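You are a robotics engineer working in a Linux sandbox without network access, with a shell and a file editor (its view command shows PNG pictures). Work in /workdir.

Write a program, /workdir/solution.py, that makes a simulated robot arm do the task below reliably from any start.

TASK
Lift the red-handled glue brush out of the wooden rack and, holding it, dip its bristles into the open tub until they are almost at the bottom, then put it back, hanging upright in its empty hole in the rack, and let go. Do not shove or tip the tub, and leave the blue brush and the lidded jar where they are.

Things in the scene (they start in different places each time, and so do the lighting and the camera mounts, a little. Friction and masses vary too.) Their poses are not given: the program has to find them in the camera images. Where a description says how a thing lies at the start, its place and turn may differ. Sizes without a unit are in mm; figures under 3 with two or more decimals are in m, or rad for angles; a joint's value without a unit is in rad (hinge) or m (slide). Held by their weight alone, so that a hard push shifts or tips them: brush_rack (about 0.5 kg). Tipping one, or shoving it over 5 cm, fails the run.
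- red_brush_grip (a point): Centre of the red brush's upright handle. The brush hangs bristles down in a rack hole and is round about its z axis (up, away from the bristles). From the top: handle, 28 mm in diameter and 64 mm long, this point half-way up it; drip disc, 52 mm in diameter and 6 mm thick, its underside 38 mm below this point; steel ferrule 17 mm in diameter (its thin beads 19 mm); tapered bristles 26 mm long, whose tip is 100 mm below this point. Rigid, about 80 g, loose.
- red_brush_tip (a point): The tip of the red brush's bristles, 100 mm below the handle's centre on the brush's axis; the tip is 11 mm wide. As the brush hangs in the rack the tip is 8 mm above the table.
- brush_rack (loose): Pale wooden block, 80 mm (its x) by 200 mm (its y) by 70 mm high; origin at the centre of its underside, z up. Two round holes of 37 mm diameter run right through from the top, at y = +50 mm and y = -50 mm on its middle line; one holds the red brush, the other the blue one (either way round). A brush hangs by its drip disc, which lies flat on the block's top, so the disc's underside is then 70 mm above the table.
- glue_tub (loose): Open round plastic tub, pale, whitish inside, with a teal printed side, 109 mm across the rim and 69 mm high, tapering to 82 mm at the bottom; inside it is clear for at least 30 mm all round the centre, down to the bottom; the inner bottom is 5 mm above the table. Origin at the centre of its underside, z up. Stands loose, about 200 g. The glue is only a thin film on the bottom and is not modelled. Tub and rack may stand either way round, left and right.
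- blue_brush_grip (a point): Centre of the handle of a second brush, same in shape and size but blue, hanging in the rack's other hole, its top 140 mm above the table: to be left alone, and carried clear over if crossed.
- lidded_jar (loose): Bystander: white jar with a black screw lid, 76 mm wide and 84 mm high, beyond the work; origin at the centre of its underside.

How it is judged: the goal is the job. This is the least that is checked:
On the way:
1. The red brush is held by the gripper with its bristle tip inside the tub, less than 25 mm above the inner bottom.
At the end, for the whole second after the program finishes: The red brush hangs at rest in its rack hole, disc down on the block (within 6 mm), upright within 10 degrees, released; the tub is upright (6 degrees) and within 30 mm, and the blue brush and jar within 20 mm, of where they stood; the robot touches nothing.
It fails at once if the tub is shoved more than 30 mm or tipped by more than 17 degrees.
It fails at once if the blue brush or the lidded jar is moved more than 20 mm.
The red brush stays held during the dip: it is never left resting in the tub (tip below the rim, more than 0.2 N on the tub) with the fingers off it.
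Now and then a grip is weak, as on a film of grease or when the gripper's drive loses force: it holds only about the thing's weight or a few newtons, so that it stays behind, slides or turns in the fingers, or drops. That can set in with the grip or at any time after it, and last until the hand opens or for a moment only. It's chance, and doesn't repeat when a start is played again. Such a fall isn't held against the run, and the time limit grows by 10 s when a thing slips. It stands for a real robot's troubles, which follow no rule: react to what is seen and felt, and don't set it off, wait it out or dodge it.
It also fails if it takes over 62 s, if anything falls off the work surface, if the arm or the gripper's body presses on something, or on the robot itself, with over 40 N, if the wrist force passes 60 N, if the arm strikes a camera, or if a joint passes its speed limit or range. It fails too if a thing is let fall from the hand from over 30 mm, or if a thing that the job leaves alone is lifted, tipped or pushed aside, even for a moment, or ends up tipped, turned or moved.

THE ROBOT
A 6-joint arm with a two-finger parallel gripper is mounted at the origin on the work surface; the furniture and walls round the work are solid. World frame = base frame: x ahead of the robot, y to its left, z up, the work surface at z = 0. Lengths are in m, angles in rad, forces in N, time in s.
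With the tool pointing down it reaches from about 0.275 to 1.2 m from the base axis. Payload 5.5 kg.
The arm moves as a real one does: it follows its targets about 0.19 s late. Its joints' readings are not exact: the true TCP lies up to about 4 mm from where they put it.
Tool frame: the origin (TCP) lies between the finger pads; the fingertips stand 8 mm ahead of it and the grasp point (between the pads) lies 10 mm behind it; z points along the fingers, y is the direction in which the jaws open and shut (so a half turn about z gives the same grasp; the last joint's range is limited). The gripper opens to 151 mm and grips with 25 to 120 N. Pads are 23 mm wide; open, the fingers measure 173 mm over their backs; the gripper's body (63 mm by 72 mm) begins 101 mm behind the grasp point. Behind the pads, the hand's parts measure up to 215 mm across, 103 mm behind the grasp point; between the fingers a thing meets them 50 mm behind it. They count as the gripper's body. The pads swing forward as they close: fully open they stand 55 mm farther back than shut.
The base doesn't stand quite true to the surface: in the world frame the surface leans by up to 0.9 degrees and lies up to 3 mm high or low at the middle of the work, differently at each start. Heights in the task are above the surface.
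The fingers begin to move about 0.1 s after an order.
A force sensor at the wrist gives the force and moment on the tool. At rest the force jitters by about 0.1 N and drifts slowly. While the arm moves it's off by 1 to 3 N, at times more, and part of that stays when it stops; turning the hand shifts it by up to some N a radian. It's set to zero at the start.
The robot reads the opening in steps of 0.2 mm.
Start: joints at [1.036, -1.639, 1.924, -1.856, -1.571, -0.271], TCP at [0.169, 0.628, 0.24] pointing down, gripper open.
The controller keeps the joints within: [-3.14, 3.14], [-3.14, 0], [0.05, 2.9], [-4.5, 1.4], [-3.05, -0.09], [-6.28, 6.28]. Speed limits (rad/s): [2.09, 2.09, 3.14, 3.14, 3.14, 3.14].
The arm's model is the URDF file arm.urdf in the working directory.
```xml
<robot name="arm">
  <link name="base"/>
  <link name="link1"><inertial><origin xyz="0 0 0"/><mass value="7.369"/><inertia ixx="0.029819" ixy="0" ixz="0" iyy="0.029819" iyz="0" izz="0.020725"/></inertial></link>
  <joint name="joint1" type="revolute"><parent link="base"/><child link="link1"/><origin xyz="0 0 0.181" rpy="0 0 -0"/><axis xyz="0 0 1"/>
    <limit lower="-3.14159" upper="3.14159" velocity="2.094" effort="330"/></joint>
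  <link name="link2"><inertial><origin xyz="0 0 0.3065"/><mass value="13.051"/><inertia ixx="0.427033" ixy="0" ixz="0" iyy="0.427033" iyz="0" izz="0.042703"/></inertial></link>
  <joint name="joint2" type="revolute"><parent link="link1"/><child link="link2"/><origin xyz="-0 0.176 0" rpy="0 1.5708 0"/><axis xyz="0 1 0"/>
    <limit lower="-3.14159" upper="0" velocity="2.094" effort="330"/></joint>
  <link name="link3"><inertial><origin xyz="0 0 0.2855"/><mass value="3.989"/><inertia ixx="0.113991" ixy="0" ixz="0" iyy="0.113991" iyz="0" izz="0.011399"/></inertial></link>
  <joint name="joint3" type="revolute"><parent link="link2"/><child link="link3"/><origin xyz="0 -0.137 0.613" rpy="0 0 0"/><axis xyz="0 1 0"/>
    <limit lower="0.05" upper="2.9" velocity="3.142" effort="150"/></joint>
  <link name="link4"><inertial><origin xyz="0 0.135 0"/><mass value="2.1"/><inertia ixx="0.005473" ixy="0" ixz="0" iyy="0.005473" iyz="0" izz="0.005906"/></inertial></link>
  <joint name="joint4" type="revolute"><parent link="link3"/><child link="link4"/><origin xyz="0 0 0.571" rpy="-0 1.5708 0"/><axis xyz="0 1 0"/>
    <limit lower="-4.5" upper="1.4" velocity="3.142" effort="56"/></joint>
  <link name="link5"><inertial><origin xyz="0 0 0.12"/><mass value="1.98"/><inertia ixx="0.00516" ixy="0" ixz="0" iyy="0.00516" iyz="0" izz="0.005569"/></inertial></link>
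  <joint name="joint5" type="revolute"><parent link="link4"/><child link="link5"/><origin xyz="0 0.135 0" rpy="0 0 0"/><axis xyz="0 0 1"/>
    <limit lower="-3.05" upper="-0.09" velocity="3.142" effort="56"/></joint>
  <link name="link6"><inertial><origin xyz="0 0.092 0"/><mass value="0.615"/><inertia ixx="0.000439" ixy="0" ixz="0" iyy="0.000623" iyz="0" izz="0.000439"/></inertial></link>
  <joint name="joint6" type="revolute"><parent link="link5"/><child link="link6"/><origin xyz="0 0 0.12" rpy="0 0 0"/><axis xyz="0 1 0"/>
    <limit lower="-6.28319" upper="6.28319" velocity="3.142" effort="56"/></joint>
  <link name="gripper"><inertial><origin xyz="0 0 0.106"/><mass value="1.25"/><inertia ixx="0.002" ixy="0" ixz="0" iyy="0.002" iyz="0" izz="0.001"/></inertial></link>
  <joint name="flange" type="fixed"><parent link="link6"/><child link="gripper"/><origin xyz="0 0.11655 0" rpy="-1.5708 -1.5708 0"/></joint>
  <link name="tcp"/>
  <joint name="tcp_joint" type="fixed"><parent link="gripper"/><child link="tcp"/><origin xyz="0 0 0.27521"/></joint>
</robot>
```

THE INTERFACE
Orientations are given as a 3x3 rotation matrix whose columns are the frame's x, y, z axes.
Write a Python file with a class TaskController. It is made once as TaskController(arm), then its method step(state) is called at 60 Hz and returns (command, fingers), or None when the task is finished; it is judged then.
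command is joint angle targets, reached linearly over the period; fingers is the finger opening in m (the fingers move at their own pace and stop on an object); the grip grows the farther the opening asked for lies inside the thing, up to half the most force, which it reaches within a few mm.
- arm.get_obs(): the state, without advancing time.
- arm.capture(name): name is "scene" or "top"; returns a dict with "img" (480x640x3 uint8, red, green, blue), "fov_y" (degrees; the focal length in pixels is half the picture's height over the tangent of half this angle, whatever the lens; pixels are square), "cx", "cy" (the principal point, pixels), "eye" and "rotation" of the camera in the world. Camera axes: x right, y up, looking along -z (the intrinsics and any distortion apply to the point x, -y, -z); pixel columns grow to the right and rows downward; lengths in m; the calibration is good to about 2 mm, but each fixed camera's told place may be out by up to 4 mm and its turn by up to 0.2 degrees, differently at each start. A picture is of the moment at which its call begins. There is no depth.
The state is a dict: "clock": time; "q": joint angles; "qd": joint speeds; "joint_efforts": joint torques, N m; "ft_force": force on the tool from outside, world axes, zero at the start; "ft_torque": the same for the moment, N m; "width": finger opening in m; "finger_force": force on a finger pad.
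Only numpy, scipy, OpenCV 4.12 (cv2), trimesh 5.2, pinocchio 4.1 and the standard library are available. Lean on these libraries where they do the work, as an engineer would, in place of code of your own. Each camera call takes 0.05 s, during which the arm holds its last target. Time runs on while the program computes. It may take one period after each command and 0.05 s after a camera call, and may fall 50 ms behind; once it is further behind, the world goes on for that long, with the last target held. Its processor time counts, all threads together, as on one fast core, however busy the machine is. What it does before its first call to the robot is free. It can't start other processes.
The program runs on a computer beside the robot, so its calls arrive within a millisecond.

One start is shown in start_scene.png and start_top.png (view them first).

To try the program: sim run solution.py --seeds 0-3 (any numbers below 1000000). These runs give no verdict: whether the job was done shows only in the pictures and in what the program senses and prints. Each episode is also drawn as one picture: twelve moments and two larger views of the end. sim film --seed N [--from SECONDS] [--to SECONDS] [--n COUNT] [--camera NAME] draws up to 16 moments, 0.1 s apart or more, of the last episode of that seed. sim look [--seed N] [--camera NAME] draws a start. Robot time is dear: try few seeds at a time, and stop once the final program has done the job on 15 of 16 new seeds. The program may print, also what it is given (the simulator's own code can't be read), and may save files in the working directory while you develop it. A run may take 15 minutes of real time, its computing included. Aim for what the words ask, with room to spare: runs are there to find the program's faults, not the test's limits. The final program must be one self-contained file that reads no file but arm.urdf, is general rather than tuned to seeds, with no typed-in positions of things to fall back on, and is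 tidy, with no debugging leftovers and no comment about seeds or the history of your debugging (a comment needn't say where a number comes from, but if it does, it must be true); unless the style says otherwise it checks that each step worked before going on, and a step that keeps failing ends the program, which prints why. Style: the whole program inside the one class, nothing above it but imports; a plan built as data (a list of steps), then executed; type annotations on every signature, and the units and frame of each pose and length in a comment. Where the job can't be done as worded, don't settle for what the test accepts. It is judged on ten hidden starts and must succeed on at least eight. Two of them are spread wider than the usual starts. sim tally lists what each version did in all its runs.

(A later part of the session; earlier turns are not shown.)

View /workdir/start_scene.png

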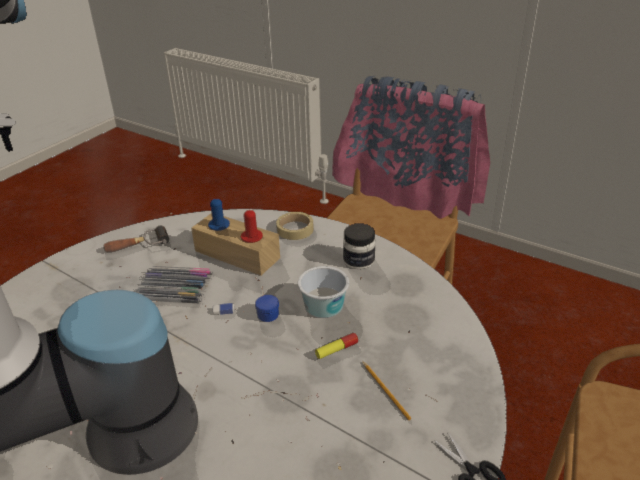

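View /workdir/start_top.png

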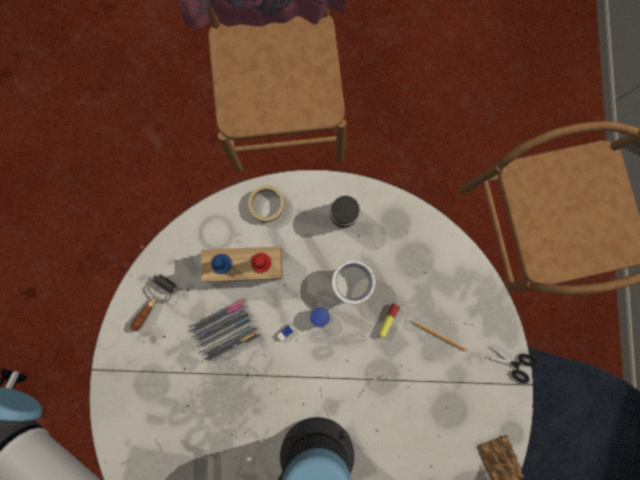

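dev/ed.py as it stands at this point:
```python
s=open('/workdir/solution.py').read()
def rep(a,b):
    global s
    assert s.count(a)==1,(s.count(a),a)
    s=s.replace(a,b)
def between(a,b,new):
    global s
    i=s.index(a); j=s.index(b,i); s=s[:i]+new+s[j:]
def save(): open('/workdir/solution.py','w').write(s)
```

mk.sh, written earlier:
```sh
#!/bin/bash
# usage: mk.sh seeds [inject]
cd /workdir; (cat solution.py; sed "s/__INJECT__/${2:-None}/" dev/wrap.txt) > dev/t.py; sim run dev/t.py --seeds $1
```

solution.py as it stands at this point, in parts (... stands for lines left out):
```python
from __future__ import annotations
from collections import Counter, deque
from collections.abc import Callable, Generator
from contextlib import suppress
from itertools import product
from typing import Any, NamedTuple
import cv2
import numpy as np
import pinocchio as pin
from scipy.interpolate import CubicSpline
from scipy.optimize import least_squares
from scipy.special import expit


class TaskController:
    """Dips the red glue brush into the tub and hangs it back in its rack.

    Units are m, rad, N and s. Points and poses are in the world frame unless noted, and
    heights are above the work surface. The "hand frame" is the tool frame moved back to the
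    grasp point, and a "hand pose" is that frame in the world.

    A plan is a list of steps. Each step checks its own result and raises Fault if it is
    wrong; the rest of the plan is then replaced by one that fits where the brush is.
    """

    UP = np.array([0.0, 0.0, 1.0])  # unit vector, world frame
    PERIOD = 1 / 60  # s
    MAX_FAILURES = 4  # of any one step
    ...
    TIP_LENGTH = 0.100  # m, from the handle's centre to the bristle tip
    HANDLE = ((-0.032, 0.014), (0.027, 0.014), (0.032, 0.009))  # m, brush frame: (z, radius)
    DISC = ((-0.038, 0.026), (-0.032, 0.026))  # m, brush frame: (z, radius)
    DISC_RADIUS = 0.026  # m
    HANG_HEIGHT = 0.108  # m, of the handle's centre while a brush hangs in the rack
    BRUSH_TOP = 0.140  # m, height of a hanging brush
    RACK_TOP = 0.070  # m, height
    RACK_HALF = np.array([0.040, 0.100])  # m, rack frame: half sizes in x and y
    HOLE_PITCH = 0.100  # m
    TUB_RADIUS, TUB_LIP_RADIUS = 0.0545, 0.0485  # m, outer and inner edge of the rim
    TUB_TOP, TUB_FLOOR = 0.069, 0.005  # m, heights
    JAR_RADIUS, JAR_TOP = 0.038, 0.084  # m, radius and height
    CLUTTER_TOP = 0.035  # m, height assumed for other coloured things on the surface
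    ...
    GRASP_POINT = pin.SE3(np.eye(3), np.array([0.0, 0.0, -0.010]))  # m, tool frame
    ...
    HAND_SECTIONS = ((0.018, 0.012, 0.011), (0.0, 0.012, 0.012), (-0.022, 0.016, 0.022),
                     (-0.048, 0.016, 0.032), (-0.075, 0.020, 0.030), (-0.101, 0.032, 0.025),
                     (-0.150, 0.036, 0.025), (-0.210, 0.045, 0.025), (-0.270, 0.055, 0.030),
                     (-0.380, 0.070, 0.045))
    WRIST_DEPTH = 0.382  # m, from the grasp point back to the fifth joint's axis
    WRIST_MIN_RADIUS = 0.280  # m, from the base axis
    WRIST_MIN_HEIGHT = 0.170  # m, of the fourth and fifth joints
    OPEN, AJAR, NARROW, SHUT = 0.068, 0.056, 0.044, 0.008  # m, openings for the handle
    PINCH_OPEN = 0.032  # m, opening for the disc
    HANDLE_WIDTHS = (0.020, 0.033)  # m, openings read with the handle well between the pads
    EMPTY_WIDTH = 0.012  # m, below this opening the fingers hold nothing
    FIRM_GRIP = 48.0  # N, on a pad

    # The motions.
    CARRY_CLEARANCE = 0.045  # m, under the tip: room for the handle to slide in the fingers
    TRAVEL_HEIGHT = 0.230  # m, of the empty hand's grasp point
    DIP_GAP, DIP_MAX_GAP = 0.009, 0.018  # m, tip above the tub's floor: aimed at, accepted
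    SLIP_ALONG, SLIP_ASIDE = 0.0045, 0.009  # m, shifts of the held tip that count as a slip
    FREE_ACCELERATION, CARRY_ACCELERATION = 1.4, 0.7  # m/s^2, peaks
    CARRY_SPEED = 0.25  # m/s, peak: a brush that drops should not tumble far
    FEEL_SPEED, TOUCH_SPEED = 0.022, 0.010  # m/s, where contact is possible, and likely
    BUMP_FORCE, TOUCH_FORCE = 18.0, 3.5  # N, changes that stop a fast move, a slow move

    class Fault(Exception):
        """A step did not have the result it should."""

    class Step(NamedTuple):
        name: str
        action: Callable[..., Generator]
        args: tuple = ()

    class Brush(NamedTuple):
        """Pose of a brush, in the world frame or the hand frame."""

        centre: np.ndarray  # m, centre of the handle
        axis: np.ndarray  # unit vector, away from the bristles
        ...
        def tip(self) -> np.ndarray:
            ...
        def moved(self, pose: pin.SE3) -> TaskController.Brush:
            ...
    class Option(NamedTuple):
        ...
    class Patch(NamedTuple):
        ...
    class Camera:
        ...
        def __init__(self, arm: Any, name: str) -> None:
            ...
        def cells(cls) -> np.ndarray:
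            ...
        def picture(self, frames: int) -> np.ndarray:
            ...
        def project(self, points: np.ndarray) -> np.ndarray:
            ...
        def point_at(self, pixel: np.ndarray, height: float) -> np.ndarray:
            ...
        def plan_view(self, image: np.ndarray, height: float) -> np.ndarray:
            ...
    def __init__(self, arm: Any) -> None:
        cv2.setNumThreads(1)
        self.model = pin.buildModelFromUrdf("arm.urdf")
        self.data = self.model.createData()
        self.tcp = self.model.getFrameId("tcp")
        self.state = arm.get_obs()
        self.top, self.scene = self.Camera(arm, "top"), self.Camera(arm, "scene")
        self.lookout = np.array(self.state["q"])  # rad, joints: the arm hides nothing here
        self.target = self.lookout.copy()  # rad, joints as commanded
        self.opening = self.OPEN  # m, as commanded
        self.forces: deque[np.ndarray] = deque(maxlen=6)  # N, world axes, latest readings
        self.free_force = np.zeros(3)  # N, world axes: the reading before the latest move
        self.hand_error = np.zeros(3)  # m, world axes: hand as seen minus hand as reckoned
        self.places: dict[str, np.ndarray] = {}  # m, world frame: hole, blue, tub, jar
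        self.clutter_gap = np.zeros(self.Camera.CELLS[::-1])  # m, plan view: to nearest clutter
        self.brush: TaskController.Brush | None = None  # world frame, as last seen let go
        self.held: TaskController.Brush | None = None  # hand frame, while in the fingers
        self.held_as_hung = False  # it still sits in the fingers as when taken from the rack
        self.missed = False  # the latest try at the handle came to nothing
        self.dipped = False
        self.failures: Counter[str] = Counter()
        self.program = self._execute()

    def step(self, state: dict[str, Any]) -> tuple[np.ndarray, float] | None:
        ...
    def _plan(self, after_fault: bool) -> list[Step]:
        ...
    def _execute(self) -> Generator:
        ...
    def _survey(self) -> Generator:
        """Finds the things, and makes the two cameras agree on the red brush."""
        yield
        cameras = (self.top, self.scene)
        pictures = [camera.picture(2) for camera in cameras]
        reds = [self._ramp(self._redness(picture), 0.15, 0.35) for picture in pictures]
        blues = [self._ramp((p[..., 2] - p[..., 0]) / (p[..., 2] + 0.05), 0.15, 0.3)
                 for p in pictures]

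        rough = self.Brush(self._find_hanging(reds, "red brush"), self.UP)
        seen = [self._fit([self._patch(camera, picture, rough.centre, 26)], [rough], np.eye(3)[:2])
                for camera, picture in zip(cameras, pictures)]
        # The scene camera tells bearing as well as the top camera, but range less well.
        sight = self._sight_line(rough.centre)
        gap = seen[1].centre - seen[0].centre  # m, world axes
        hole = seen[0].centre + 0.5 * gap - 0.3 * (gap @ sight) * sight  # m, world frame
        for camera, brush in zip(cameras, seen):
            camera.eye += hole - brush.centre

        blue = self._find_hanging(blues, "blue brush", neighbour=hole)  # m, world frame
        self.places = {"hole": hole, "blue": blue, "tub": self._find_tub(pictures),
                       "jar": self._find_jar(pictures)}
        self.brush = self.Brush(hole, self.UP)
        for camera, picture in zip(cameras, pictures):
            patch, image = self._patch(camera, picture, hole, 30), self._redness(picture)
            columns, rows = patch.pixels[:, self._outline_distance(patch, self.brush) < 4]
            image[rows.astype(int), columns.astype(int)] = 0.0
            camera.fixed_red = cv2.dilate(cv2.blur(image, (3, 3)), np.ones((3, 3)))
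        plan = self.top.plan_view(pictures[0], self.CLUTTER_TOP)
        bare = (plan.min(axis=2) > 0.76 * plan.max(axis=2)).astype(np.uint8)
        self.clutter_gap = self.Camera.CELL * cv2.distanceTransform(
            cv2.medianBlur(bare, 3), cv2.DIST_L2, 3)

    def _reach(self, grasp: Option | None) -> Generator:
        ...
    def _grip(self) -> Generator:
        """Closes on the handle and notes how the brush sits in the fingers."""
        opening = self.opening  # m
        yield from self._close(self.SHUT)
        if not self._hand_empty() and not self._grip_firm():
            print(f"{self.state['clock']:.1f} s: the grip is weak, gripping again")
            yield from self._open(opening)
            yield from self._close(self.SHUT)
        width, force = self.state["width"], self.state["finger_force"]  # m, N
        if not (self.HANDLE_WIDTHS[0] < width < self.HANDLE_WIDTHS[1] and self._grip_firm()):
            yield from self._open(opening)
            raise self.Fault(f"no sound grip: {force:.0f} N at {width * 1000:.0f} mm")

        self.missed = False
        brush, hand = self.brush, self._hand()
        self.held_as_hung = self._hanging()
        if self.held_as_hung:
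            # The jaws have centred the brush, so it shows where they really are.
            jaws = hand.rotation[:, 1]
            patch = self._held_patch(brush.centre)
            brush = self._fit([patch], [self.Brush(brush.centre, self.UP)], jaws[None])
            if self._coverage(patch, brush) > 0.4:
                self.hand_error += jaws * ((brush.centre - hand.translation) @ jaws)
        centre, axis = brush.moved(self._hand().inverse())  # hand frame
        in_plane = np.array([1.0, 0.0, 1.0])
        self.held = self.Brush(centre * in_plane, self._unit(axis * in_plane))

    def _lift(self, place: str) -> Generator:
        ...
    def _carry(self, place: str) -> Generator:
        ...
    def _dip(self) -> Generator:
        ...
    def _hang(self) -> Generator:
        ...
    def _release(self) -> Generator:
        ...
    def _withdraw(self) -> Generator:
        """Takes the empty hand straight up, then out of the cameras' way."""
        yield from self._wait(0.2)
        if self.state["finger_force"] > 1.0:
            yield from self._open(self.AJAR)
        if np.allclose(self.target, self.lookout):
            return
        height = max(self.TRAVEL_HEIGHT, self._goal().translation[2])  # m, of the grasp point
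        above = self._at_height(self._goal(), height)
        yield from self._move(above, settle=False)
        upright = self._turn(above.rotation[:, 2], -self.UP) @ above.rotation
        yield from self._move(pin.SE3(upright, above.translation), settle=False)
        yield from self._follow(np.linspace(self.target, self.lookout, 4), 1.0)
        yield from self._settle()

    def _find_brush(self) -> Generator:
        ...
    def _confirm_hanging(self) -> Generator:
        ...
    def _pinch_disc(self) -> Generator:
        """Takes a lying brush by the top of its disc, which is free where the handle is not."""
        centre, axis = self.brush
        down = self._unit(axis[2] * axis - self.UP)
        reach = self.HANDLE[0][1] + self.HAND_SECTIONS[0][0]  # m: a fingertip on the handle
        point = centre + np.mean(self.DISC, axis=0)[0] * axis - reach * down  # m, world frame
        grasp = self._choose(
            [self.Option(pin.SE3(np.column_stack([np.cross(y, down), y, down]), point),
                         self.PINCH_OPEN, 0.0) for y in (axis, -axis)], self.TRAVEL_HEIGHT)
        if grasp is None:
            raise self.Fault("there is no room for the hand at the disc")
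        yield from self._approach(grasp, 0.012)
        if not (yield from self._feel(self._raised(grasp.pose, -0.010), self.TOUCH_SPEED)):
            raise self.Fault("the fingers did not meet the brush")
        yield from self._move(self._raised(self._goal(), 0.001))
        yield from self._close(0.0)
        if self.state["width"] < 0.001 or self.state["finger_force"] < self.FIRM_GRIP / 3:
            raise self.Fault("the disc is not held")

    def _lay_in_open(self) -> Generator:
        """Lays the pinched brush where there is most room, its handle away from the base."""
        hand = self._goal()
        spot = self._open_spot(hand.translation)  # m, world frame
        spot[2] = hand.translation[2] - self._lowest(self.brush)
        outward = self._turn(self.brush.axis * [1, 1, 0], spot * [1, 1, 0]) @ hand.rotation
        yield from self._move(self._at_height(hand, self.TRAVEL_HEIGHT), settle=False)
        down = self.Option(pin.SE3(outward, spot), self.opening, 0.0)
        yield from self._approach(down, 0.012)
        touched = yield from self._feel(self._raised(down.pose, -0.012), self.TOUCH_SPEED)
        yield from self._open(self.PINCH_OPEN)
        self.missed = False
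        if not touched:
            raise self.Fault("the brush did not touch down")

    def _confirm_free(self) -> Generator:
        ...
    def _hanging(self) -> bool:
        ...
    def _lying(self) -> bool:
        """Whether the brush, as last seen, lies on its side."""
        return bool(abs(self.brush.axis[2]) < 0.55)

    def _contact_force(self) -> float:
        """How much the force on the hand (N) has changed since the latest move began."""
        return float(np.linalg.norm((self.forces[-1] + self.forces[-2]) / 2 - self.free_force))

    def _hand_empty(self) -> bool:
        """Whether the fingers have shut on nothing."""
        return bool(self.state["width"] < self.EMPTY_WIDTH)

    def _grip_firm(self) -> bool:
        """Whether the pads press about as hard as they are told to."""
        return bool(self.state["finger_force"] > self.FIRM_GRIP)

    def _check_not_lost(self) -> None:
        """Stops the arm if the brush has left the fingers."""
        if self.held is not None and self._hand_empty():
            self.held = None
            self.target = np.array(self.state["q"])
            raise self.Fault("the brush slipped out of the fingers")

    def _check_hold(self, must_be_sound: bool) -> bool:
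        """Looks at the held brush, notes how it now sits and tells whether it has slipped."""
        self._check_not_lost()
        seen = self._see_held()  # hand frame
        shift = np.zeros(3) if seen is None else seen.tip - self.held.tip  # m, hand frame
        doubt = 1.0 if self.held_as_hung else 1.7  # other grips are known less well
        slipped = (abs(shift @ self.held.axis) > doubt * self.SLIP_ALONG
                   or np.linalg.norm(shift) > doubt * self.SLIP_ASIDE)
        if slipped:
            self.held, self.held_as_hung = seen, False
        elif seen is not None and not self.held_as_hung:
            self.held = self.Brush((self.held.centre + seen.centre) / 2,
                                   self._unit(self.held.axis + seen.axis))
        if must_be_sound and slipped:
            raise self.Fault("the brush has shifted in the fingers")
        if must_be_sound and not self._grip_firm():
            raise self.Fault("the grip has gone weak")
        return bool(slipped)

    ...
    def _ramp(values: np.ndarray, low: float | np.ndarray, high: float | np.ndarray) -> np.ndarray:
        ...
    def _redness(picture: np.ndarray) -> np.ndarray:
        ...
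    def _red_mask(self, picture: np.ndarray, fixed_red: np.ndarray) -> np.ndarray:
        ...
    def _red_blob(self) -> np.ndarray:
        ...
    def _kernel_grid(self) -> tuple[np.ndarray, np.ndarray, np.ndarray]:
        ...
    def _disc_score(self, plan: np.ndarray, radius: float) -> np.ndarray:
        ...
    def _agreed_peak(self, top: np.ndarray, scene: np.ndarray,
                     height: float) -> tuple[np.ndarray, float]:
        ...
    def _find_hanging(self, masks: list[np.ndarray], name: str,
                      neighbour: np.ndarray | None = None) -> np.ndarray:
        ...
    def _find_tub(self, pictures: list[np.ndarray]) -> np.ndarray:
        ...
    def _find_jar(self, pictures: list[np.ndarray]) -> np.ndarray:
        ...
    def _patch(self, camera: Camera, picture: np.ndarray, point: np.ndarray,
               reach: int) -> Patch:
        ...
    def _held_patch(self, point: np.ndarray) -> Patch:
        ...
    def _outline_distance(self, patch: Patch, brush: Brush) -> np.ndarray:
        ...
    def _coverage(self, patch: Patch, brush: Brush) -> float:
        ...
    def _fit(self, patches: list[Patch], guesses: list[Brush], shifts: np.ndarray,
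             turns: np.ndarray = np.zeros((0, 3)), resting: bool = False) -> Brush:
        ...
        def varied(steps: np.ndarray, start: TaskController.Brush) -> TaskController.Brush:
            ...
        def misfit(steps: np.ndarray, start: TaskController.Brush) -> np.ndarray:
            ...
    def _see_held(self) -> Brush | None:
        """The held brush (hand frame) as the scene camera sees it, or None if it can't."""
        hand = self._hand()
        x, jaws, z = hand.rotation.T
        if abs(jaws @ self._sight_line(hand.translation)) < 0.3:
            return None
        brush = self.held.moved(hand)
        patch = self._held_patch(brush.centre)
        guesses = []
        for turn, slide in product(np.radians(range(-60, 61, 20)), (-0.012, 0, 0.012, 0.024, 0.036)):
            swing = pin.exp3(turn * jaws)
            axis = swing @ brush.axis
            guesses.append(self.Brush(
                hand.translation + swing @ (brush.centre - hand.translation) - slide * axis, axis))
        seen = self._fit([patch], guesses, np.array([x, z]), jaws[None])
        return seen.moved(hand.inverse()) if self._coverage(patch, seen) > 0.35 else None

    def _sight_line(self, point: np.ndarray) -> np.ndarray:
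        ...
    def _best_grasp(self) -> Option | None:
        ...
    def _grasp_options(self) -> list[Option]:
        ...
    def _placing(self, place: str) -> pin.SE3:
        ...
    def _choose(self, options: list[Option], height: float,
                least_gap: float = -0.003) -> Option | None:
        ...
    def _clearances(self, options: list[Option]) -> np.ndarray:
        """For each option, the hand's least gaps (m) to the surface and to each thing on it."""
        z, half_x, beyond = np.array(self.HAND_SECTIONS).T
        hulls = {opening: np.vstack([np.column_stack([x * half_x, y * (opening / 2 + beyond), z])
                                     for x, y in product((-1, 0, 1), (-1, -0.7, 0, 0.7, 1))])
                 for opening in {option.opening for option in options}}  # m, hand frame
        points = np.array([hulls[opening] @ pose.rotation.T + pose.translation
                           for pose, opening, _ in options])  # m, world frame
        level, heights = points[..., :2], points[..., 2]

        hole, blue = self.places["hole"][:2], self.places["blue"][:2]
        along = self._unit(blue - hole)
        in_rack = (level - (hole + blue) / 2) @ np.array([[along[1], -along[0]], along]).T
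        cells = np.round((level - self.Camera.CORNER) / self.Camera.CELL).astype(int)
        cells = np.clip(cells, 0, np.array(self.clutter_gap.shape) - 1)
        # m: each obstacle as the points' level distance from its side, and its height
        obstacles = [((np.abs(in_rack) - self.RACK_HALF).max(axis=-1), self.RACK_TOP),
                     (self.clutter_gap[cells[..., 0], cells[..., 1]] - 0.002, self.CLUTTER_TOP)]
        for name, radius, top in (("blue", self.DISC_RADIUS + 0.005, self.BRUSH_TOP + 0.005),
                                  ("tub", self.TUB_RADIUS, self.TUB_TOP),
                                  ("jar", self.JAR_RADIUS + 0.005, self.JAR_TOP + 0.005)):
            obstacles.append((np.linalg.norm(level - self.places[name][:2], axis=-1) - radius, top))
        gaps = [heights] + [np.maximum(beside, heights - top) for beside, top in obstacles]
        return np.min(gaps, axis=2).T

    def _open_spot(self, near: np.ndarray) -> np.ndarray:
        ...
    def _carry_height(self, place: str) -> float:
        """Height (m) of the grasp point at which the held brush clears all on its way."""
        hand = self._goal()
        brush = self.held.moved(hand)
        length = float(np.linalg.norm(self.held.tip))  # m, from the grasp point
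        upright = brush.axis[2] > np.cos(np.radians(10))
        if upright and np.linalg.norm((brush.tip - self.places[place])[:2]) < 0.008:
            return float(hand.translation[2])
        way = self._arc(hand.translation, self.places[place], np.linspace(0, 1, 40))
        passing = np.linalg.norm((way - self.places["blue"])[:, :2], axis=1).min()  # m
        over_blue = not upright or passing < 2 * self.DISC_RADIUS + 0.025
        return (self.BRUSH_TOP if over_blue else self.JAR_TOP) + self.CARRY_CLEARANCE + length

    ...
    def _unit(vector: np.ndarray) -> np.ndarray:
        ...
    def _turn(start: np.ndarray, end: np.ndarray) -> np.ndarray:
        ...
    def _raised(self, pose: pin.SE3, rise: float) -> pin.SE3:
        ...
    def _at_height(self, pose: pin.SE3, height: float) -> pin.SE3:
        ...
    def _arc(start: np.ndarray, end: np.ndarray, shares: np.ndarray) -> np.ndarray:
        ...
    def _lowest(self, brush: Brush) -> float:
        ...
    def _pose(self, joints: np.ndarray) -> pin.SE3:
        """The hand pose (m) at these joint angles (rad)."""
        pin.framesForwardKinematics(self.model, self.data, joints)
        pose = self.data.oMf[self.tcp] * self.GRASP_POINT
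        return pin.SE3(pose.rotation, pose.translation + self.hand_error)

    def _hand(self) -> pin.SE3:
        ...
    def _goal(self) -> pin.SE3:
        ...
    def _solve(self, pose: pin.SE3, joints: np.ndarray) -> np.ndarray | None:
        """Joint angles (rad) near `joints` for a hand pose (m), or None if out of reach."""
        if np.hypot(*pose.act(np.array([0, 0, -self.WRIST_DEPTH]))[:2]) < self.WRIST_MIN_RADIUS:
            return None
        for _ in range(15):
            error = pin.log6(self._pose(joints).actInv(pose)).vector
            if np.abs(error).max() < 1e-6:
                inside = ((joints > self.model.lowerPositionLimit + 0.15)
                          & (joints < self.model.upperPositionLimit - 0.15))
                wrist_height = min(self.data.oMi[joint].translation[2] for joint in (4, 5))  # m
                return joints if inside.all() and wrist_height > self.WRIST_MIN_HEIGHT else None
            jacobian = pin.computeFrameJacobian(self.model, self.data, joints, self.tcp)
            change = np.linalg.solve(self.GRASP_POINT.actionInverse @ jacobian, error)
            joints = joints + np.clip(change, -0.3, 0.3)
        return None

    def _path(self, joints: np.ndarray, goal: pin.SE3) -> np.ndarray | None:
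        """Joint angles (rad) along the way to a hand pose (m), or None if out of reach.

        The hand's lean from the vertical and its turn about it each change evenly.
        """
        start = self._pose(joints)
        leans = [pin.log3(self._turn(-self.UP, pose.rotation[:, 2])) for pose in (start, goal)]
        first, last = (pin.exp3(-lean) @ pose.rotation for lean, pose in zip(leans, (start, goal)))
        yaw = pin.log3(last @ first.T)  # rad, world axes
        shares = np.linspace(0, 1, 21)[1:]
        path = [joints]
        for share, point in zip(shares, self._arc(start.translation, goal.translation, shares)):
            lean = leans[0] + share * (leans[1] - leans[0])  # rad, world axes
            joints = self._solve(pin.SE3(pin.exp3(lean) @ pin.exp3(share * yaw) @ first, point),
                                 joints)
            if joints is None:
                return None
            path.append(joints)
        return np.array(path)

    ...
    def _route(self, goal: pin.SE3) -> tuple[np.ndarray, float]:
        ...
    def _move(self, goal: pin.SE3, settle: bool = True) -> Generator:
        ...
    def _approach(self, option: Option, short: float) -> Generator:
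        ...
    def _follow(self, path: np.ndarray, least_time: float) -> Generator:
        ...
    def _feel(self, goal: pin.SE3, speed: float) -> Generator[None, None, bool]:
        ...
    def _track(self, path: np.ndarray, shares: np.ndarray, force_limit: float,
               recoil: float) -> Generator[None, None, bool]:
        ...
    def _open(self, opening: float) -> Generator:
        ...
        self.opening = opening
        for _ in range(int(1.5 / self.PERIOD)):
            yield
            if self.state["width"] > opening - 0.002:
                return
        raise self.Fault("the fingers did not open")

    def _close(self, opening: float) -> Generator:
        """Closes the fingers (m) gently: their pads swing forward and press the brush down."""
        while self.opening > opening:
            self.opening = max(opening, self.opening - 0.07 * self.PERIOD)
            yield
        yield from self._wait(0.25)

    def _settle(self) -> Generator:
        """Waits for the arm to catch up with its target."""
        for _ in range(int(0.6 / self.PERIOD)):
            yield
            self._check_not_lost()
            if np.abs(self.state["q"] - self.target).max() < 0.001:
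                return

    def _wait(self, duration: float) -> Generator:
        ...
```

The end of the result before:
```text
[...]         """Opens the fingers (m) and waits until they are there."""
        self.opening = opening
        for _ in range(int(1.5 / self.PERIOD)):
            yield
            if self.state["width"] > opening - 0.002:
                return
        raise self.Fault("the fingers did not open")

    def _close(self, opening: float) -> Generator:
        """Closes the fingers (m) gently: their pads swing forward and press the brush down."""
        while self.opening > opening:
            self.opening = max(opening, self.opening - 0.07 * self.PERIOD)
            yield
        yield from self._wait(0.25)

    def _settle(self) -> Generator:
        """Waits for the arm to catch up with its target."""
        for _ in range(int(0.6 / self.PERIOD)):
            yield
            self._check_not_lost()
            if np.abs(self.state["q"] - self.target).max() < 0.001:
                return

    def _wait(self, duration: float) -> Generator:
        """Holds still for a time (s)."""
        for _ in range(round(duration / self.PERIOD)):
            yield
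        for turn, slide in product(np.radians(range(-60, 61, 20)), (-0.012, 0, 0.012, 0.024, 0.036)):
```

```bash
cd /workdir; python3 - <<'E'
import sys; sys.path.insert(0,'dev')
from ed import *
between("        opening = self.opening  # m\n        yield from self._close(self.SHUT)","        self.missed = False\n        brush, hand",
"        yield from self._squeeze(self.SHUT, self.HANDLE_WIDTHS, self.FIRM_GRIP)\n")
between("        yield from self._close(0.0)","    def _lay_in_open","        yield from self._squeeze(0.0, self.DISC_WIDTHS, self.FIRM_GRIP / 2)\n\n")
rep("    EMPTY_WIDTH =","    DISC_WIDTHS = (0.001, 0.009)  # m, openings read with the disc between the pads\n    EMPTY_WIDTH =")
rep('''        if self.state["finger_force"] > 1.0:
            yield from self._open(self.AJAR)
''','')
between("    def _close(self, opening","    def _settle",'''    def _squeeze(self, opening: float, widths: tuple[float, float], firm: float) -> Generator:
        """Closes towards an opening (m) until a thing of these widths (m) is held firmly (N).

        It closes gently, since the pads swing forward and press the brush down. A weak grip
        is taken again; the fingers are left open if it fails.
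        """
        before = self.opening  # m
        for _ in range(3):
            while self.opening > opening:
                self.opening = max(opening, self.opening - 0.07 * self.PERIOD)
                yield
            yield from self._wait(0.25)
            width, force = self.state["width"], self.state["finger_force"]  # m, N
            fits = widths[0] < width < widths[1]
            if fits and force > firm:
                return
            yield from self._open(before)
            if not fits:
                raise self.Fault(f"the fingers stopped at {width * 1000:.0f} mm")
            print(f"{self.state['clock']:.1f} s: the grip was weak ({force:.0f} N)")
        raise self.Fault("the grip stays weak")

''')
between("    def _hand_empty(","    def _grip_firm","")
between("    def _check_not_lost(","        shift = np.zeros(3) if",'''    def _check_not_lost(self, missing: bool = False) -> None:
        """Stops the arm if the brush is known to be missing or the fingers have shut."""
        if self.held is not None and (missing or self.state["width"] < self.EMPTY_WIDTH):
            self.held = None
            self.target = np.array(self.state["q"])
            raise self.Fault("the brush slipped out of the fingers")

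    def _check_hold(self, must_be_sound: bool) -> bool:
        """Looks at the held brush, notes how it now sits and tells whether it has slipped."""
        seen = self._see_held()  # hand frame
        self._check_not_lost(missing=seen is None and self.state["finger_force"] < 0.2)
''')
rep('''        for turn, slide in product(np.radians(range(-60, 61, 20)), (-0.012, 0, 0.012, 0.024, 0.036)):
''','''        slides = (-0.012, 0.0, 0.012, 0.024, 0.036)  # m, out of the fingers
        for turn, slide in product(np.radians(range(-60, 61, 20)), slides):
''')
save()
E
sed -n '/def _grip(self/,/def _grasp_options/p' solution.py
```

```text
    def _grip(self) -> Generator:
        """Closes on the handle and notes how the brush sits in the fingers."""
        yield from self._squeeze(self.SHUT, self.HANDLE_WIDTHS, self.FIRM_GRIP)
        self.missed = False
        brush, hand = self.brush, self._hand()
        self.held_as_hung = self._hanging()
        if self.held_as_hung:
            # The jaws have centred the brush, so it shows where they really are.
            jaws = hand.rotation[:, 1]
            patch = self._held_patch(brush.centre)
            brush = self._fit([patch], [self.Brush(brush.centre, self.UP)], jaws[None])
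            if self._coverage(patch, brush) > 0.4:
                self.hand_error += jaws * ((brush.centre - hand.translation) @ jaws)
        centre, axis = brush.moved(self._hand().inverse())  # hand frame
        in_plane = np.array([1.0, 0.0, 1.0])
        self.held = self.Brush(centre * in_plane, self._unit(axis * in_plane))

    def _lift(self, place: str) -> Generator:
        """Raises the brush until it clears all that lies on the way to a place."""
        outbound = place == "tub"
        height = max(self._carry_height(place), self._goal().translation[2])  # m, grasp point
        top = self._at_height(self._goal(), height)
        if outbound and self.held_as_hung:
            # Over its own hole the brush is safe, so stop there if the grip gives way.
            for _ in self._move(top):
                yield
                if not self._grip_firm():
                    yield from self._settle()
                    self._check_hold(must_be_sound=True)
                    break
        yield from self._move(top)
        self._check_hold(must_be_sound=outbound)

    def _carry(self, place: str) -> Generator:
        """Takes the brush, at its present height, to stand upright over a place."""
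        height = self._goal().translation[2]  # m, of the grasp point
        yield from self._move(self._at_height(self._placing(place), height))
        self._check_hold(must_be_sound=place == "tub")

    def _dip(self) -> Generator:
        """Lowers the tip to just above the tub's floor."""
        bottom = self._placing("tub")
        yield from self._move(self._raised(bottom, 0.025))
        touched = yield from self._feel(bottom, self.FEEL_SPEED)
        if touched:
            yield from self._move(self._raised(self._goal(), 0.004))
        self._check_hold(must_be_sound=False)
        tip = self.held.moved(self._hand()).tip  # m, world frame
        gap = tip[2] - self.TUB_FLOOR  # m
        if gap > self.DIP_MAX_GAP or np.linalg.norm((tip - self.places["tub"])[:2]) > 0.03:
            raise self.Fault(f"the tip is not at the tub's floor ({gap * 1000:.0f} mm above)")
        self.dipped = True

    def _hang(self) -> Generator:
        """Threads the brush into its hole and lowers it until the disc rests on the rack."""
        depth = self.RACK_TOP - (self.HANG_HEIGHT - self.TIP_LENGTH)  # m, of the hung tip
        for _ in range(3):
            if self.held.moved(self._goal()).tip[2] < self.RACK_TOP:
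                break
            mouth = self._raised(self._placing("hole"), depth + 0.012)
            yield from self._move(self._at_height(mouth, max(mouth.translation[2],
                                                             self._goal().translation[2])))
            yield from self._move(mouth)
            if not self._check_hold(must_be_sound=False):
                break
        seat = self._placing("hole")
        yield from self._move(self._at_height(seat, self._goal().translation[2]))
        touched = yield from self._feel(self._raised(seat, 0.005), self.FEEL_SPEED)
        if not touched:
            yield from self._feel(self._raised(seat, -0.006), self.TOUCH_SPEED)
        self._check_hold(must_be_sound=False)
        excess = self.held.moved(self._hand()).centre[2] - self.HANG_HEIGHT  # m
        if excess > 0.010:
            yield from self._move(self._raised(self._goal(), 0.020))
            raise self.Fault(f"the brush stopped {excess * 1000:.0f} mm above its seat")

    def _release(self) -> Generator:
        """Lets go of the seated brush."""
        self.held = None
        yield from self._open(self.AJAR)

    def _withdraw(self) -> Generator:
        """Takes the empty hand straight up, then out of the cameras' way."""
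        yield from self._wait(0.2)
        if np.allclose(self.target, self.lookout):
            return
        height = max(self.TRAVEL_HEIGHT, self._goal().translation[2])  # m, of the grasp point
        above = self._at_height(self._goal(), height)
        yield from self._move(above, settle=False)
        upright = self._turn(above.rotation[:, 2], -self.UP) @ above.rotation
        yield from self._move(pin.SE3(upright, above.translation), settle=False)
        yield from self._follow(np.linspace(self.target, self.lookout, 4), 1.0)
        yield from self._settle()

    def _find_brush(self) -> Generator:
        """Finds the red brush, however it lies, and the tub."""
        pixel = self._red_blob()
        for _ in range(12):  # a fallen brush may still be rolling
            yield from self._wait(0.2)
            before, pixel = pixel, self._red_blob()
            if np.linalg.norm(pixel - before) < 0.4:
                break

        cameras = (self.top, self.scene)
        pictures = [camera.picture(2) for camera in cameras]
        middles = [self.top.point_at(pixel, z) for z in (0.025, 0.05, 0.075, 0.1)]  # m, world
        axes = [self.UP] + [
            np.array([np.sin(tilt) * np.cos(turn), np.sin(tilt) * np.sin(turn), np.cos(tilt)])
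            for tilt, turn in product(np.radians([45, 75, 100]), np.radians(range(0, 360, 30)))]
        guesses = [self.Brush(middle + 0.010 * axis, axis)
                   for middle, axis in product(middles, axes)]
        patches = [self._patch(camera, picture, middles[1], reach)
                   for camera, picture, reach in zip(cameras, pictures, (26, 44))]
        patches = [patch._replace(in_view=0.5) for patch in patches if patch.mask.sum() > 30]
        brush = self._fit(patches, guesses, np.eye(3), np.eye(3), resting=True)
        if self._coverage(patches[0], brush) < 0.5:
            raise self.Fault("the red thing seen does not have the brush's shape")
        self.brush = brush
        with suppress(self.Fault):  # a falling brush may have nudged the tub, or may hide it
            tub = self._find_tub(pictures)  # m, world frame
            if np.linalg.norm(tub - self.places["tub"]) < 0.03:
                self.places["tub"] = tub

    def _confirm_hanging(self) -> Generator:
        """Checks that the brush was seen hanging in its hole."""
        yield
        if not self._hanging():
            raise self.Fault("the brush does not hang in its hole")

    def _pinch_disc(self) -> Generator:
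        """Takes a lying brush by the top of its disc, which is free where the handle is not."""
        centre, axis = self.brush
        down = self._unit(axis[2] * axis - self.UP)
        reach = self.HANDLE[0][1] + self.HAND_SECTIONS[0][0]  # m: a fingertip on the handle
        point = centre + np.mean(self.DISC, axis=0)[0] * axis - reach * down  # m, world frame
        grasp = self._choose(
            [self.Option(pin.SE3(np.column_stack([np.cross(y, down), y, down]), point),
                         self.PINCH_OPEN, 0.0) for y in (axis, -axis)], self.TRAVEL_HEIGHT)
        if grasp is None:
            raise self.Fault("there is no room for the hand at the disc")
        yield from self._approach(grasp, 0.012)
        if not (yield from self._feel(self._raised(grasp.pose, -0.010), self.TOUCH_SPEED)):
            raise self.Fault("the fingers did not meet the brush")
        yield from self._move(self._raised(self._goal(), 0.001))
        yield from self._squeeze(0.0, self.DISC_WIDTHS, self.FIRM_GRIP / 2)

    def _lay_in_open(self) -> Generator:
        """Lays the pinched brush where there is most room, its handle away from the base."""
        hand = self._goal()
        spot = self._open_spot(hand.translation)  # m, world frame
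        spot[2] = hand.translation[2] - self._lowest(self.brush)
        outward = self._turn(self.brush.axis * [1, 1, 0], spot * [1, 1, 0]) @ hand.rotation
        yield from self._move(self._at_height(hand, self.TRAVEL_HEIGHT), settle=False)
        down = self.Option(pin.SE3(outward, spot), self.opening, 0.0)
        yield from self._approach(down, 0.012)
        touched = yield from self._feel(self._raised(down.pose, -0.012), self.TOUCH_SPEED)
        yield from self._open(self.PINCH_OPEN)
        self.missed = False
        if not touched:
            raise self.Fault("the brush did not touch down")

    def _confirm_free(self) -> Generator:
        """Checks that the brush, as last seen, can be taken by its handle."""
        yield
        if self._best_grasp() is None:
            raise self.Fault("there is still no room for the hand at the handle")

    # ---------------------------------------------------------------- checks

    def _hanging(self) -> bool:
        """Whether the brush, as last seen, hangs upright in its hole with its disc down."""
        offset = self.brush.centre - self.places["hole"]  # m, world axes
        return bool(np.linalg.norm(offset[:2]) < 0.014 and abs(offset[2]) < 0.005
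                    and self.brush.axis[2] > np.cos(np.radians(9)))

    def _lying(self) -> bool:
        """Whether the brush, as last seen, lies on its side."""
        return bool(abs(self.brush.axis[2]) < 0.55)

    def _contact_force(self) -> float:
        """How much the force on the hand (N) has changed since the latest move began."""
        return float(np.linalg.norm((self.forces[-1] + self.forces[-2]) / 2 - self.free_force))

    def _grip_firm(self) -> bool:
        """Whether the pads press about as hard as they are told to."""
        return bool(self.state["finger_force"] > self.FIRM_GRIP)

    def _check_not_lost(self, missing: bool = False) -> None:
        """Stops the arm if the brush is known to be missing or the fingers have shut."""
        if self.held is not None and (missing or self.state["width"] < self.EMPTY_WIDTH):
            self.held = None
            self.target = np.array(self.state["q"])
            raise self.Fault("the brush slipped out of the fingers")

    def _check_hold(self, must_be_sound: bool) -> bool:
        """Looks at the held brush, notes how it now sits and tells whether it has slipped."""
        seen = self._see_held()  # hand frame
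        self._check_not_lost(missing=seen is None and self.state["finger_force"] < 0.2)
        shift = np.zeros(3) if seen is None else seen.tip - self.held.tip  # m, hand frame
        doubt = 1.0 if self.held_as_hung else 1.7  # other grips are known less well
        slipped = (abs(shift @ self.held.axis) > doubt * self.SLIP_ALONG
                   or np.linalg.norm(shift) > doubt * self.SLIP_ASIDE)
        if slipped:
            self.held, self.held_as_hung = seen, False
        elif seen is not None and not self.held_as_hung:
            self.held = self.Brush((self.held.centre + seen.centre) / 2,
                                   self._unit(self.held.axis + seen.axis))
        if must_be_sound and slipped:
            raise self.Fault("the brush has shifted in the fingers")
        if must_be_sound and not self._grip_firm():
            raise self.Fault("the grip has gone weak")
        return bool(slipped)

    # ---------------------------------------------------------------- seeing

    @staticmethod
    def _ramp(values: np.ndarray, low: float | np.ndarray, high: float | np.ndarray) -> np.ndarray:
        return np.clip((values - low) / (high - low), 0.0, 1.0)

    @staticmethod
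    def _redness(picture: np.ndarray) -> np.ndarray:
        """High for pure red, lit or shaded; low for black, brown, orange and pink."""
        red, green, blue = cv2.split(picture)
        return (red - green - 2.5 * np.abs(green - blue)) / np.maximum(red + 0.05, 0.55)

    def _red_mask(self, picture: np.ndarray, fixed_red: np.ndarray) -> np.ndarray:
        """From 0 to 1: how far each pixel is redder than the fixed surroundings."""
        floor = np.maximum(0.15, fixed_red + 0.03)
        return self._ramp(self._redness(picture), floor, floor + 0.2)

    def _red_blob(self) -> np.ndarray:
        """The pixel at the middle of the brush's red in a new picture from the top camera."""
        red = (self._red_mask(self.top.picture(1), self.top.fixed_red) > 0.5).astype(np.uint8)
        count, _, stats, centroids = cv2.connectedComponentsWithStats(cv2.medianBlur(red, 3))
        if count < 2 or stats[1:, cv2.CC_STAT_AREA].max() < 60:
            raise self.Fault("the red brush is not to be seen")
        return centroids[1 + stats[1:, cv2.CC_STAT_AREA].argmax()]

    def _kernel_grid(self) -> tuple[np.ndarray, np.ndarray, np.ndarray]:
        """World x, y and radius (m, from the middle) of the cells of a plan-view filter."""
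        x, y = np.mgrid[-32:33, -32:33] * self.Camera.CELL
        return x, y, np.hypot(x, y) + 1e-9

    def _disc_score(self, plan: np.ndarray, radius: float) -> np.ndarray:
        """How well a disc of this radius (m) stands out at each cell of a plan-view mask."""
        distance = self._kernel_grid()[2]  # m
        disc = distance < radius
        surround = (distance > radius + 0.004) & (distance < radius + 0.012)
        return cv2.filter2D(plan, -1, disc / disc.sum() - surround / surround.sum())

    def _agreed_peak(self, top: np.ndarray, scene: np.ndarray,
                     height: float) -> tuple[np.ndarray, float]:
        """The point (m, world frame, at a height in m) both plan-view scores favour."""
        slack = cv2.getStructuringElement(cv2.MORPH_ELLIPSE, (17, 17))
        score = np.maximum(top, 0) * cv2.dilate(np.maximum(scene, 0), slack)
        cell = np.unravel_index(score.argmax(), score.shape)
        point = np.append(self.Camera.CORNER + self.Camera.CELL * np.array(cell), height)
        return point, float(score[cell])

    def _find_hanging(self, masks: list[np.ndarray], name: str,
                      neighbour: np.ndarray | None = None) -> np.ndarray:
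        """Handle centre (m, world frame) of the hanging brush in the colour masks.

        With a neighbour (m, world frame), only places one hole away from it count.
        """
        disc = self.top.plan_view(masks[0], self.HANG_HEIGHT + self.DISC[1][0])
        handle = self.scene.plan_view(masks[1], self.HANG_HEIGHT + 0.01)
        discs = self._disc_score(disc, self.DISC_RADIUS)
        if neighbour is not None:
            apart = np.linalg.norm(self.Camera.cells() - neighbour[:2], axis=2)  # m
            discs *= np.abs(apart - self.HOLE_PITCH) < 0.02
        centre, score = self._agreed_peak(discs, cv2.blur(handle, (9, 9)), self.HANG_HEIGHT)
        if score < 0.3:
            raise self.Fault(f"no {name} hangs in view")
        return centre

    def _find_tub(self, pictures: list[np.ndarray]) -> np.ndarray:
        """Centre of the tub's underside (m, world frame), from the edges of its pale rim."""
        x, y, distance = self._kernel_grid()
        inner, outer = (np.exp(-0.5 * ((distance - radius) / 0.0015) ** 2)
                        for radius in (self.TUB_LIP_RADIUS, self.TUB_RADIUS + 0.001))
        ring = inner / inner.sum() - 0.6 * outer / outer.sum()
        scores = []
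        for camera, picture in zip((self.top, self.scene), pictures):
            red, _, blue = cv2.split(camera.plan_view(picture, self.TUB_TOP))
            shade = np.log(red + 0.1)
            along_x, along_y = (cv2.Sobel(shade, -1, *order) / 8 for order in ((0, 1), (1, 0)))
            weight = self._ramp(blue / (red + 0.01), 0.7, 0.85) / np.sqrt(
                along_x ** 2 + along_y ** 2 + 0.02 ** 2)
            outward = (cv2.filter2D(along_x * weight, -1, ring * x / distance)
                       + cv2.filter2D(along_y * weight, -1, ring * y / distance))
            scores.append(outward * self._ramp(cv2.blur(blue, (21, 21)), 0.3, 0.55))
        centre, score = self._agreed_peak(*scores, 0.0)
        if score < 0.2:
            raise self.Fault("no open tub is in view")
        return centre

    def _find_jar(self, pictures: list[np.ndarray]) -> np.ndarray:
        """Centre of the jar's underside (m, world frame), from its black lid."""
        scores = [self._disc_score(
            camera.plan_view(1 - self._ramp(picture.max(axis=2), 0.35, 0.6), self.JAR_TOP),
            self.JAR_RADIUS) for camera, picture in zip((self.top, self.scene), pictures)]
        return self._agreed_peak(*scores, 0.0)[0]

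    def _patch(self, camera: Camera, picture: np.ndarray, point: np.ndarray,
               reach: int) -> Patch:
        """The brush's red within `reach` pixels of a point (m, world frame)."""
        limit = np.array(camera.fixed_red.shape[::-1]) - reach - 1
        column, row = np.clip(camera.project(point), reach, limit).astype(int)
        rows, columns = np.mgrid[row - reach:row + reach + 1, column - reach:column + reach + 1]
        colours = picture[rows, columns]
        mask = self._red_mask(colours, camera.fixed_red[rows, columns])

        # An edge pixel is a mix of the colours on its two sides: the mix places the edge.
        solid = cv2.medianBlur((mask > 0.5).astype(np.uint8), 3)
        inside, outside = cv2.erode(solid, np.ones((3, 3))), 1 - cv2.dilate(solid, np.ones((3, 3)))
        front, behind = (cv2.GaussianBlur(colours * side[..., None], (9, 9), 1.0)
                         / (cv2.GaussianBlur(np.float32(side), (9, 9), 1.0)[..., None] + 1e-9)
                         for side in (inside, outside))
        contrast = front - behind
        mix = ((((colours - behind) * contrast).sum(axis=2) + 0.03 * mask)
               / ((contrast ** 2).sum(axis=2) + 0.03))
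        mask = np.where(inside | outside, inside, np.clip(mix, 0.0, 1.0))
        return self.Patch(camera, np.array([columns.ravel(), rows.ravel()], float), mask.ravel())

    def _held_patch(self, point: np.ndarray) -> Patch:
        """The scene camera's view of the handle (m, world frame) behind the nearer finger."""
        patch = self._patch(self.scene, self.scene.picture(1), point, 36)
        hand = self._hand()
        side = np.sign(hand.rotation[:, 1] @ (self.scene.eye - hand.translation))
        pad, margin = self.HANDLE[0][1], 0.002  # m
        finger = np.array([[x * (half_x + margin), side * y, z + margin]
                           for z, half_x, beyond in self.HAND_SECTIONS[:4]
                           for x, y in product((-1, 1), (pad - margin, pad + beyond))])  # m, hand
        outline = self.scene.project(finger @ hand.rotation.T + hand.translation)
        hull = cv2.convexHull(np.round(outline).astype(np.int32))
        in_view = cv2.fillConvexPoly(np.full_like(self.scene.fixed_red, 0.8), hull, 0.05)
        columns, rows = patch.pixels.astype(int)
        return patch._replace(in_view=in_view[rows, columns])

    def _outline_distance(self, patch: Patch, brush: Brush) -> np.ndarray:
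        """How far (pixels) each pixel lies outside the handle and disc of a brush (world)."""
        camera = patch.camera
        across = self._unit(np.cross(brush.axis, brush.centre - camera.eye) + 1e-9)
        angles = np.linspace(0, 2 * np.pi, 24, endpoint=False)
        circle = (np.outer(np.cos(angles), across)
                  + np.outer(np.sin(angles), np.cross(brush.axis, across)))
        side = camera.project(brush.centre + 0.01 * across) - camera.project(brush.centre)
        angles += np.arctan2(side[1], side[0])
        normals = np.column_stack([np.cos(angles), np.sin(angles)])
        extents = normals @ patch.pixels
        distances = []
        for part in (self.HANDLE, self.DISC):
            hull = camera.project(np.vstack([brush.centre + z * brush.axis + radius * circle
                                             for z, radius in part]))
            distances.append((extents - (normals @ hull.T).max(axis=1)[:, None]).max(axis=0))
        return np.minimum(*distances)

    def _coverage(self, patch: Patch, brush: Brush) -> float:
        """The share of the outline of a brush (world frame) that has its colour."""
        inside = self._outline_distance(patch, brush) < 0
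        return float(patch.mask[inside].sum() / max(inside.sum(), 1))

    def _fit(self, patches: list[Patch], guesses: list[Brush], shifts: np.ndarray,
             turns: np.ndarray = np.zeros((0, 3)), resting: bool = False) -> Brush:
        """The brush (world frame) whose outline best fits the patches.

        It starts from the best guesses and may move along the rows of `shifts` and turn about
        the rows of `turns` (unit vectors, world frame). A resting brush is drawn gently down
        to the work surface, which settles its height if only one camera sees it.
        """
        def varied(steps: np.ndarray, start: TaskController.Brush) -> TaskController.Brush:
            shift = 0.003 * steps[:len(shifts)] @ shifts  # m, world axes
            turn = 0.1 * steps[len(shifts):] @ turns  # rad, world axes
            return self.Brush(start.centre + shift, pin.exp3(turn) @ start.axis)

        def misfit(steps: np.ndarray, start: TaskController.Brush) -> np.ndarray:
            brush = varied(steps, start)
            errors = []
            for patch in patches:
                missing = expit(-2.5 * self._outline_distance(patch, brush)) - patch.mask
                errors.append(np.where(missing > 0, missing * patch.in_view, missing))
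            height = self._lowest(brush) if resting else 0.0  # m
            return np.concatenate([*errors, 0.05 * steps, [height / 0.02]])

        still = np.zeros(len(shifts) + len(turns))
        order = np.argsort([np.square(misfit(still, guess)).sum() for guess in guesses])
        starts = [guesses[index] for index in order[:3 if resting else 1]]
        fits = [least_squares(misfit, still, args=(start,), max_nfev=20, ftol=1e-3)
                for start in starts]
        best = int(np.argmin([fit.cost for fit in fits]))
        return varied(fits[best].x, starts[best])

    def _see_held(self) -> Brush | None:
        """The held brush (hand frame) as the scene camera sees it, or None if it can't."""
        hand = self._hand()
        x, jaws, z = hand.rotation.T
        if abs(jaws @ self._sight_line(hand.translation)) < 0.3:
            return None
        brush = self.held.moved(hand)
        patch = self._held_patch(brush.centre)
        guesses = []
        slides = (-0.012, 0.0, 0.012, 0.024, 0.036)  # m, out of the fingers
        for turn, slide in product(np.radians(range(-60, 61, 20)), slides):
            swing = pin.exp3(turn * jaws)
            axis = swing @ brush.axis
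            guesses.append(self.Brush(
                hand.translation + swing @ (brush.centre - hand.translation) - slide * axis, axis))
        seen = self._fit([patch], guesses, np.array([x, z]), jaws[None])
        return seen.moved(hand.inverse()) if self._coverage(patch, seen) > 0.35 else None

    def _sight_line(self, point: np.ndarray) -> np.ndarray:
        """Level unit vector (world frame) from the scene camera to a point (m, world frame)."""
        return self._unit((point - self.scene.eye) * [1.0, 1.0, 0.0])

    # ---------------------------------------------------------------- choosing hand poses

    def _best_grasp(self) -> Option | None:
        """The best way to take the handle; a lying brush is only taken with room to spare."""
        return self._choose(self._grasp_options(), self.TRAVEL_HEIGHT,
                            0.003 if self._lying() else -0.003)

    def _grasp_options(self) -> list[Option]:
```

```bash
cd /workdir; python3 - <<'E'
import sys; sys.path.insert(0,'dev')
from ed import *
rep('''        brush, hand = self.brush, self._hand()
''','''        brush, hand = self.brush, self._hand()  # m, world frame
''')
rep("centre, axis = brush.moved(self._hand().inverse())  # hand frame","centre, axis = brush.moved(self._hand().inverse())  # m, hand frame")
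rep("        top = self._at_height(self._goal(), height)\n","        top = self._at_height(self._goal(), height)  # m, hand pose\n")
rep('''        bottom = self._placing("tub")\n''','''        bottom = self._placing("tub")  # m, hand pose\n''')
rep('''depth + 0.012)
            yield from self._move(self._at_height(mouth, max(mouth.translation[2],
                                                             self._goal().translation[2])))
''','''depth + 0.012)  # m, hand pose
            height = max(mouth.translation[2], self._goal().translation[2])  # m, grasp point
            yield from self._move(self._at_height(mouth, height))
''')
rep('''        seat = self._placing("hole")\n''','''        seat = self._placing("hole")  # m, hand pose\n''')
rep("        above = self._at_height(self._goal(), height)\n","        above = self._at_height(self._goal(), height)  # m, hand pose\n")
rep("        centre, axis = self.brush\n        down","        centre, axis = self.brush  # m, world frame\n        down")
rep("        centre, axis = self.brush\n        if","        centre, axis = self.brush  # m, world frame\n        if")
rep("        hand = self._goal()\n        spot","        hand = self._goal()  # m, hand pose\n        spot")
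rep("        hand = self._goal()\n        brush = self.held.moved(hand)\n","        hand = self._goal()  # m, hand pose\n        brush = self.held.moved(hand)  # m, world frame\n")
rep("        seen = self._see_held()  # hand frame","        seen = self._see_held()  # m, hand frame")
rep("        hand = self._hand()\n        side","        hand = self._hand()  # m, hand pose\n        side")
rep("        hand = self._hand()\n        x, jaws","        hand = self._hand()  # m, hand pose\n        x, jaws")
rep("        brush = self.held.moved(hand)\n        patch","        brush = self.held.moved(hand)  # m, world frame\n        patch")
rep('''self.places["blue"][:2]\n''','''self.places["blue"][:2]  # m, world x and y\n''')
rep("np.linspace(0, 1, 40))\n","np.linspace(0, 1, 40))  # m, world\n")
rep("        start = self._pose(joints)\n","        start = self._pose(joints)  # m, hand pose\n")
rep("self.GRASP_POINT\n        return","self.GRASP_POINT  # m, world frame\n        return")
rep('''self._find_hanging(reds, "red brush"), self.UP)\n''','''self._find_hanging(reds, "red brush"), self.UP)  # m, world frame\n''')
rep("# world frame, as last seen let go","# m, world frame, as last seen loose")
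rep("# hand frame, while in the fingers","# m, hand frame, while in the fingers")
rep('''    Units are m, rad, N and s. Points and poses are in the world frame unless noted, and
    heights are above the work surface. The "hand frame" is the tool frame moved back to the
    grasp point, and a "hand pose" is that frame in the world.
''','''    Units are m, rad, N and s, also for bare numbers. Points and poses are in the world frame
    unless noted, and heights are above the work surface. The "hand frame" is the tool frame
    moved back to the grasp point, and a "hand pose" is that frame in the world frame.
''')
rep('''    class Step(NamedTuple):
''','''    class Step(NamedTuple):
        """One entry of a plan."""

''')
save()
E
awk 'length>100' solution.py; dev/mk.sh 6 "('carry it to the rack',1,0.8,0.031,0.4)"| cut -c1-170;  cp dev/wrap.txt dev/wrap0.txt; cat >> dev/wrap.txt <<'E'
    def _dip(s):
        yield from super()._dip()
        z = s._hand().translation[2]; g = s._goal(); n = len(s.log)
        t = yield from s._feel(s._raised(g, -0.025), 0.008)
        print('PROBE touched', t, 'gap mm', round(1000 * (z - min(l['p'][2] for l in s.log[n:])), 1))
        yield from s._move(g)
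E
dev/mk.sh 1 | grep -E "seed|PROBE|s:"; dev/mk.sh 21-22 | grep -E "seed|PROBE|s:"; cp dev/wrap0.txt dev/wrap.txt
```

```text
seed 6: ran (22.72 s, 2.08 s of it while the program computed)
  peaks (forces smoothed over 0.04 s; joint_speed as a share of its limit): {'wrist_N': 8.93, 'joint_speed': 0.68}
  printed:
      0.1-  0.1 find the things    p[169.5 627.5 250. ] w150.8 f0 F0 brush [515.9 -14.7 108. ] axis [  0.   0. 100.] {'hole': array([515.9, -14.7, 108. ]), 'blue': array(
      0.1-  4.6 reach for the brus p[515.8 -14.7 108.1] w68.0 f0 F5  feel:False,0.1
      4.6-  5.7 grip the handle    p[518.7 -15.5 108.5] w24.9 f59 F10 err [ 2.5 -0.7  0. ] held [0.  0.  0.5] [  -0.    0. -100.] z [   0.1   -0.  -100. ]
      5.7-  7.2 lift the brush out p[518.3 -15.4 229. ] w24.9 f60 F7  see:[ 2.1 -0.  -1. ]
      7.2-  8.7 carry it to the tu p[ 446.2 -143.7  229.4] w24.9 f60 F2  see:[-0.1 -0.   0.4]
      8.7- 11.5 dip it             p[ 446.  -144.   114.6] w24.9 f60 F2  feel:False,0.2 see:[-1.2 -0.   0.5]
     11.5- 12.9 lift it clear      p[ 446.  -144.1  229. ] w24.9 f60 F2  see:[-0.7 -0.   0.3]
    INJECT 13.7333
     12.9- 14.4 carry it to the ra p[515.5 -15.8 229.5] w11.4 f0 F2 
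    14.4 s: 'carry it to the rack' failed: the brush slipped out of the fingers
     14.4- 16.9 withdraw           p[172.5 626.6 250. ] w8.0 f0 F4 
     16.9- 17.1 find the brush     p[172.1 626.9 250. ] w8.0 f0 F0 brush [612.5  70.   27.3] axis [-52.6 -62.7 -57.5]
     17.1- 17.1 reach for the brus p[172.1 626.9 250. ] w8.0 f0 F0 
    17.1 s: 'reach for the brush' failed: there is no room for the hand at the handle
     17.1- 18.0 withdraw           p[172.  626.8 250. ] w8.0 f0 F0 
     18.0- 18.2 find the brush     p[172.1 626.9 250. ] w8.0 f0 F0 brush [612.8  70.1  27. ] axis [-53.3 -62.  -57.5]
     18.2- 18.2 reach for the brus p[172.1 626.9 250. ] w8.0 f0 F0 
    18.2 s: 'reach for the brush' failed: there is no room for the hand at the handle
     18.2- 19.1 withdraw           p[172.  626.8 250. ] w8.0 f0 F0 
     19.1- 19.4 find the brush     p[172.  626.9 250. ] w8.0 f0 F0 brush [612.3  69.9  27.4] axis [-53.7 -61.6 -57.6]
     19.4- 19.4 reach for the brus p[172.  626.9 250. ] w8.0 f0 F0 
    19.4 s: 'reach for the brush' failed: there is no room for the hand at the handle
     19.4- 20.3 withdraw           p[172.  626.8 250. ] w8.0 f0 F0 
     20.3- 20.6 find the brush     p[172.  626.8 250. ] w8.0 f0 F0 brush [612.2  69.8  27.5] axis [-53.  -62.9 -56.8]
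     20.6- 20.6 reach for the brus p[172.  626.8 250. ] w8.0 f0 F0 
    20.6 s: 'reach for the brush' failed: there is no room for the hand at the handle
    Giving up: 'reach for the brush' keeps failing: there is no room for the hand at the handle
    key 0.43375
seed 6 drawn, picture: /workdir/pics/film_36_6.png
1 run
seed 1: ran (33.94 s, 0.59 s of it while the program computed)
    PROBE touched True gap mm 9.6
    32.6 s: the brush has been dipped and hangs in its hole
seed 1 drawn, picture: /workdir/pics/film_37_1.png
seed 21: ran (31.57 s, 0.53 s of it while the program computed)
    PROBE touched True gap mm 5.9
    30.2 s: the brush has been dipped and hangs in its hole
seed 22: ran (31.77 s, 0.48 s of it while the program computed)
    PROBE touched True gap mm 11.6
    30.5 s: the brush has been dipped and hangs in its hole
seed 21 drawn, picture: /workdir/pics/film_39_21.png
seed 22 drawn, picture: /workdir/pics/film_39_22.png
```

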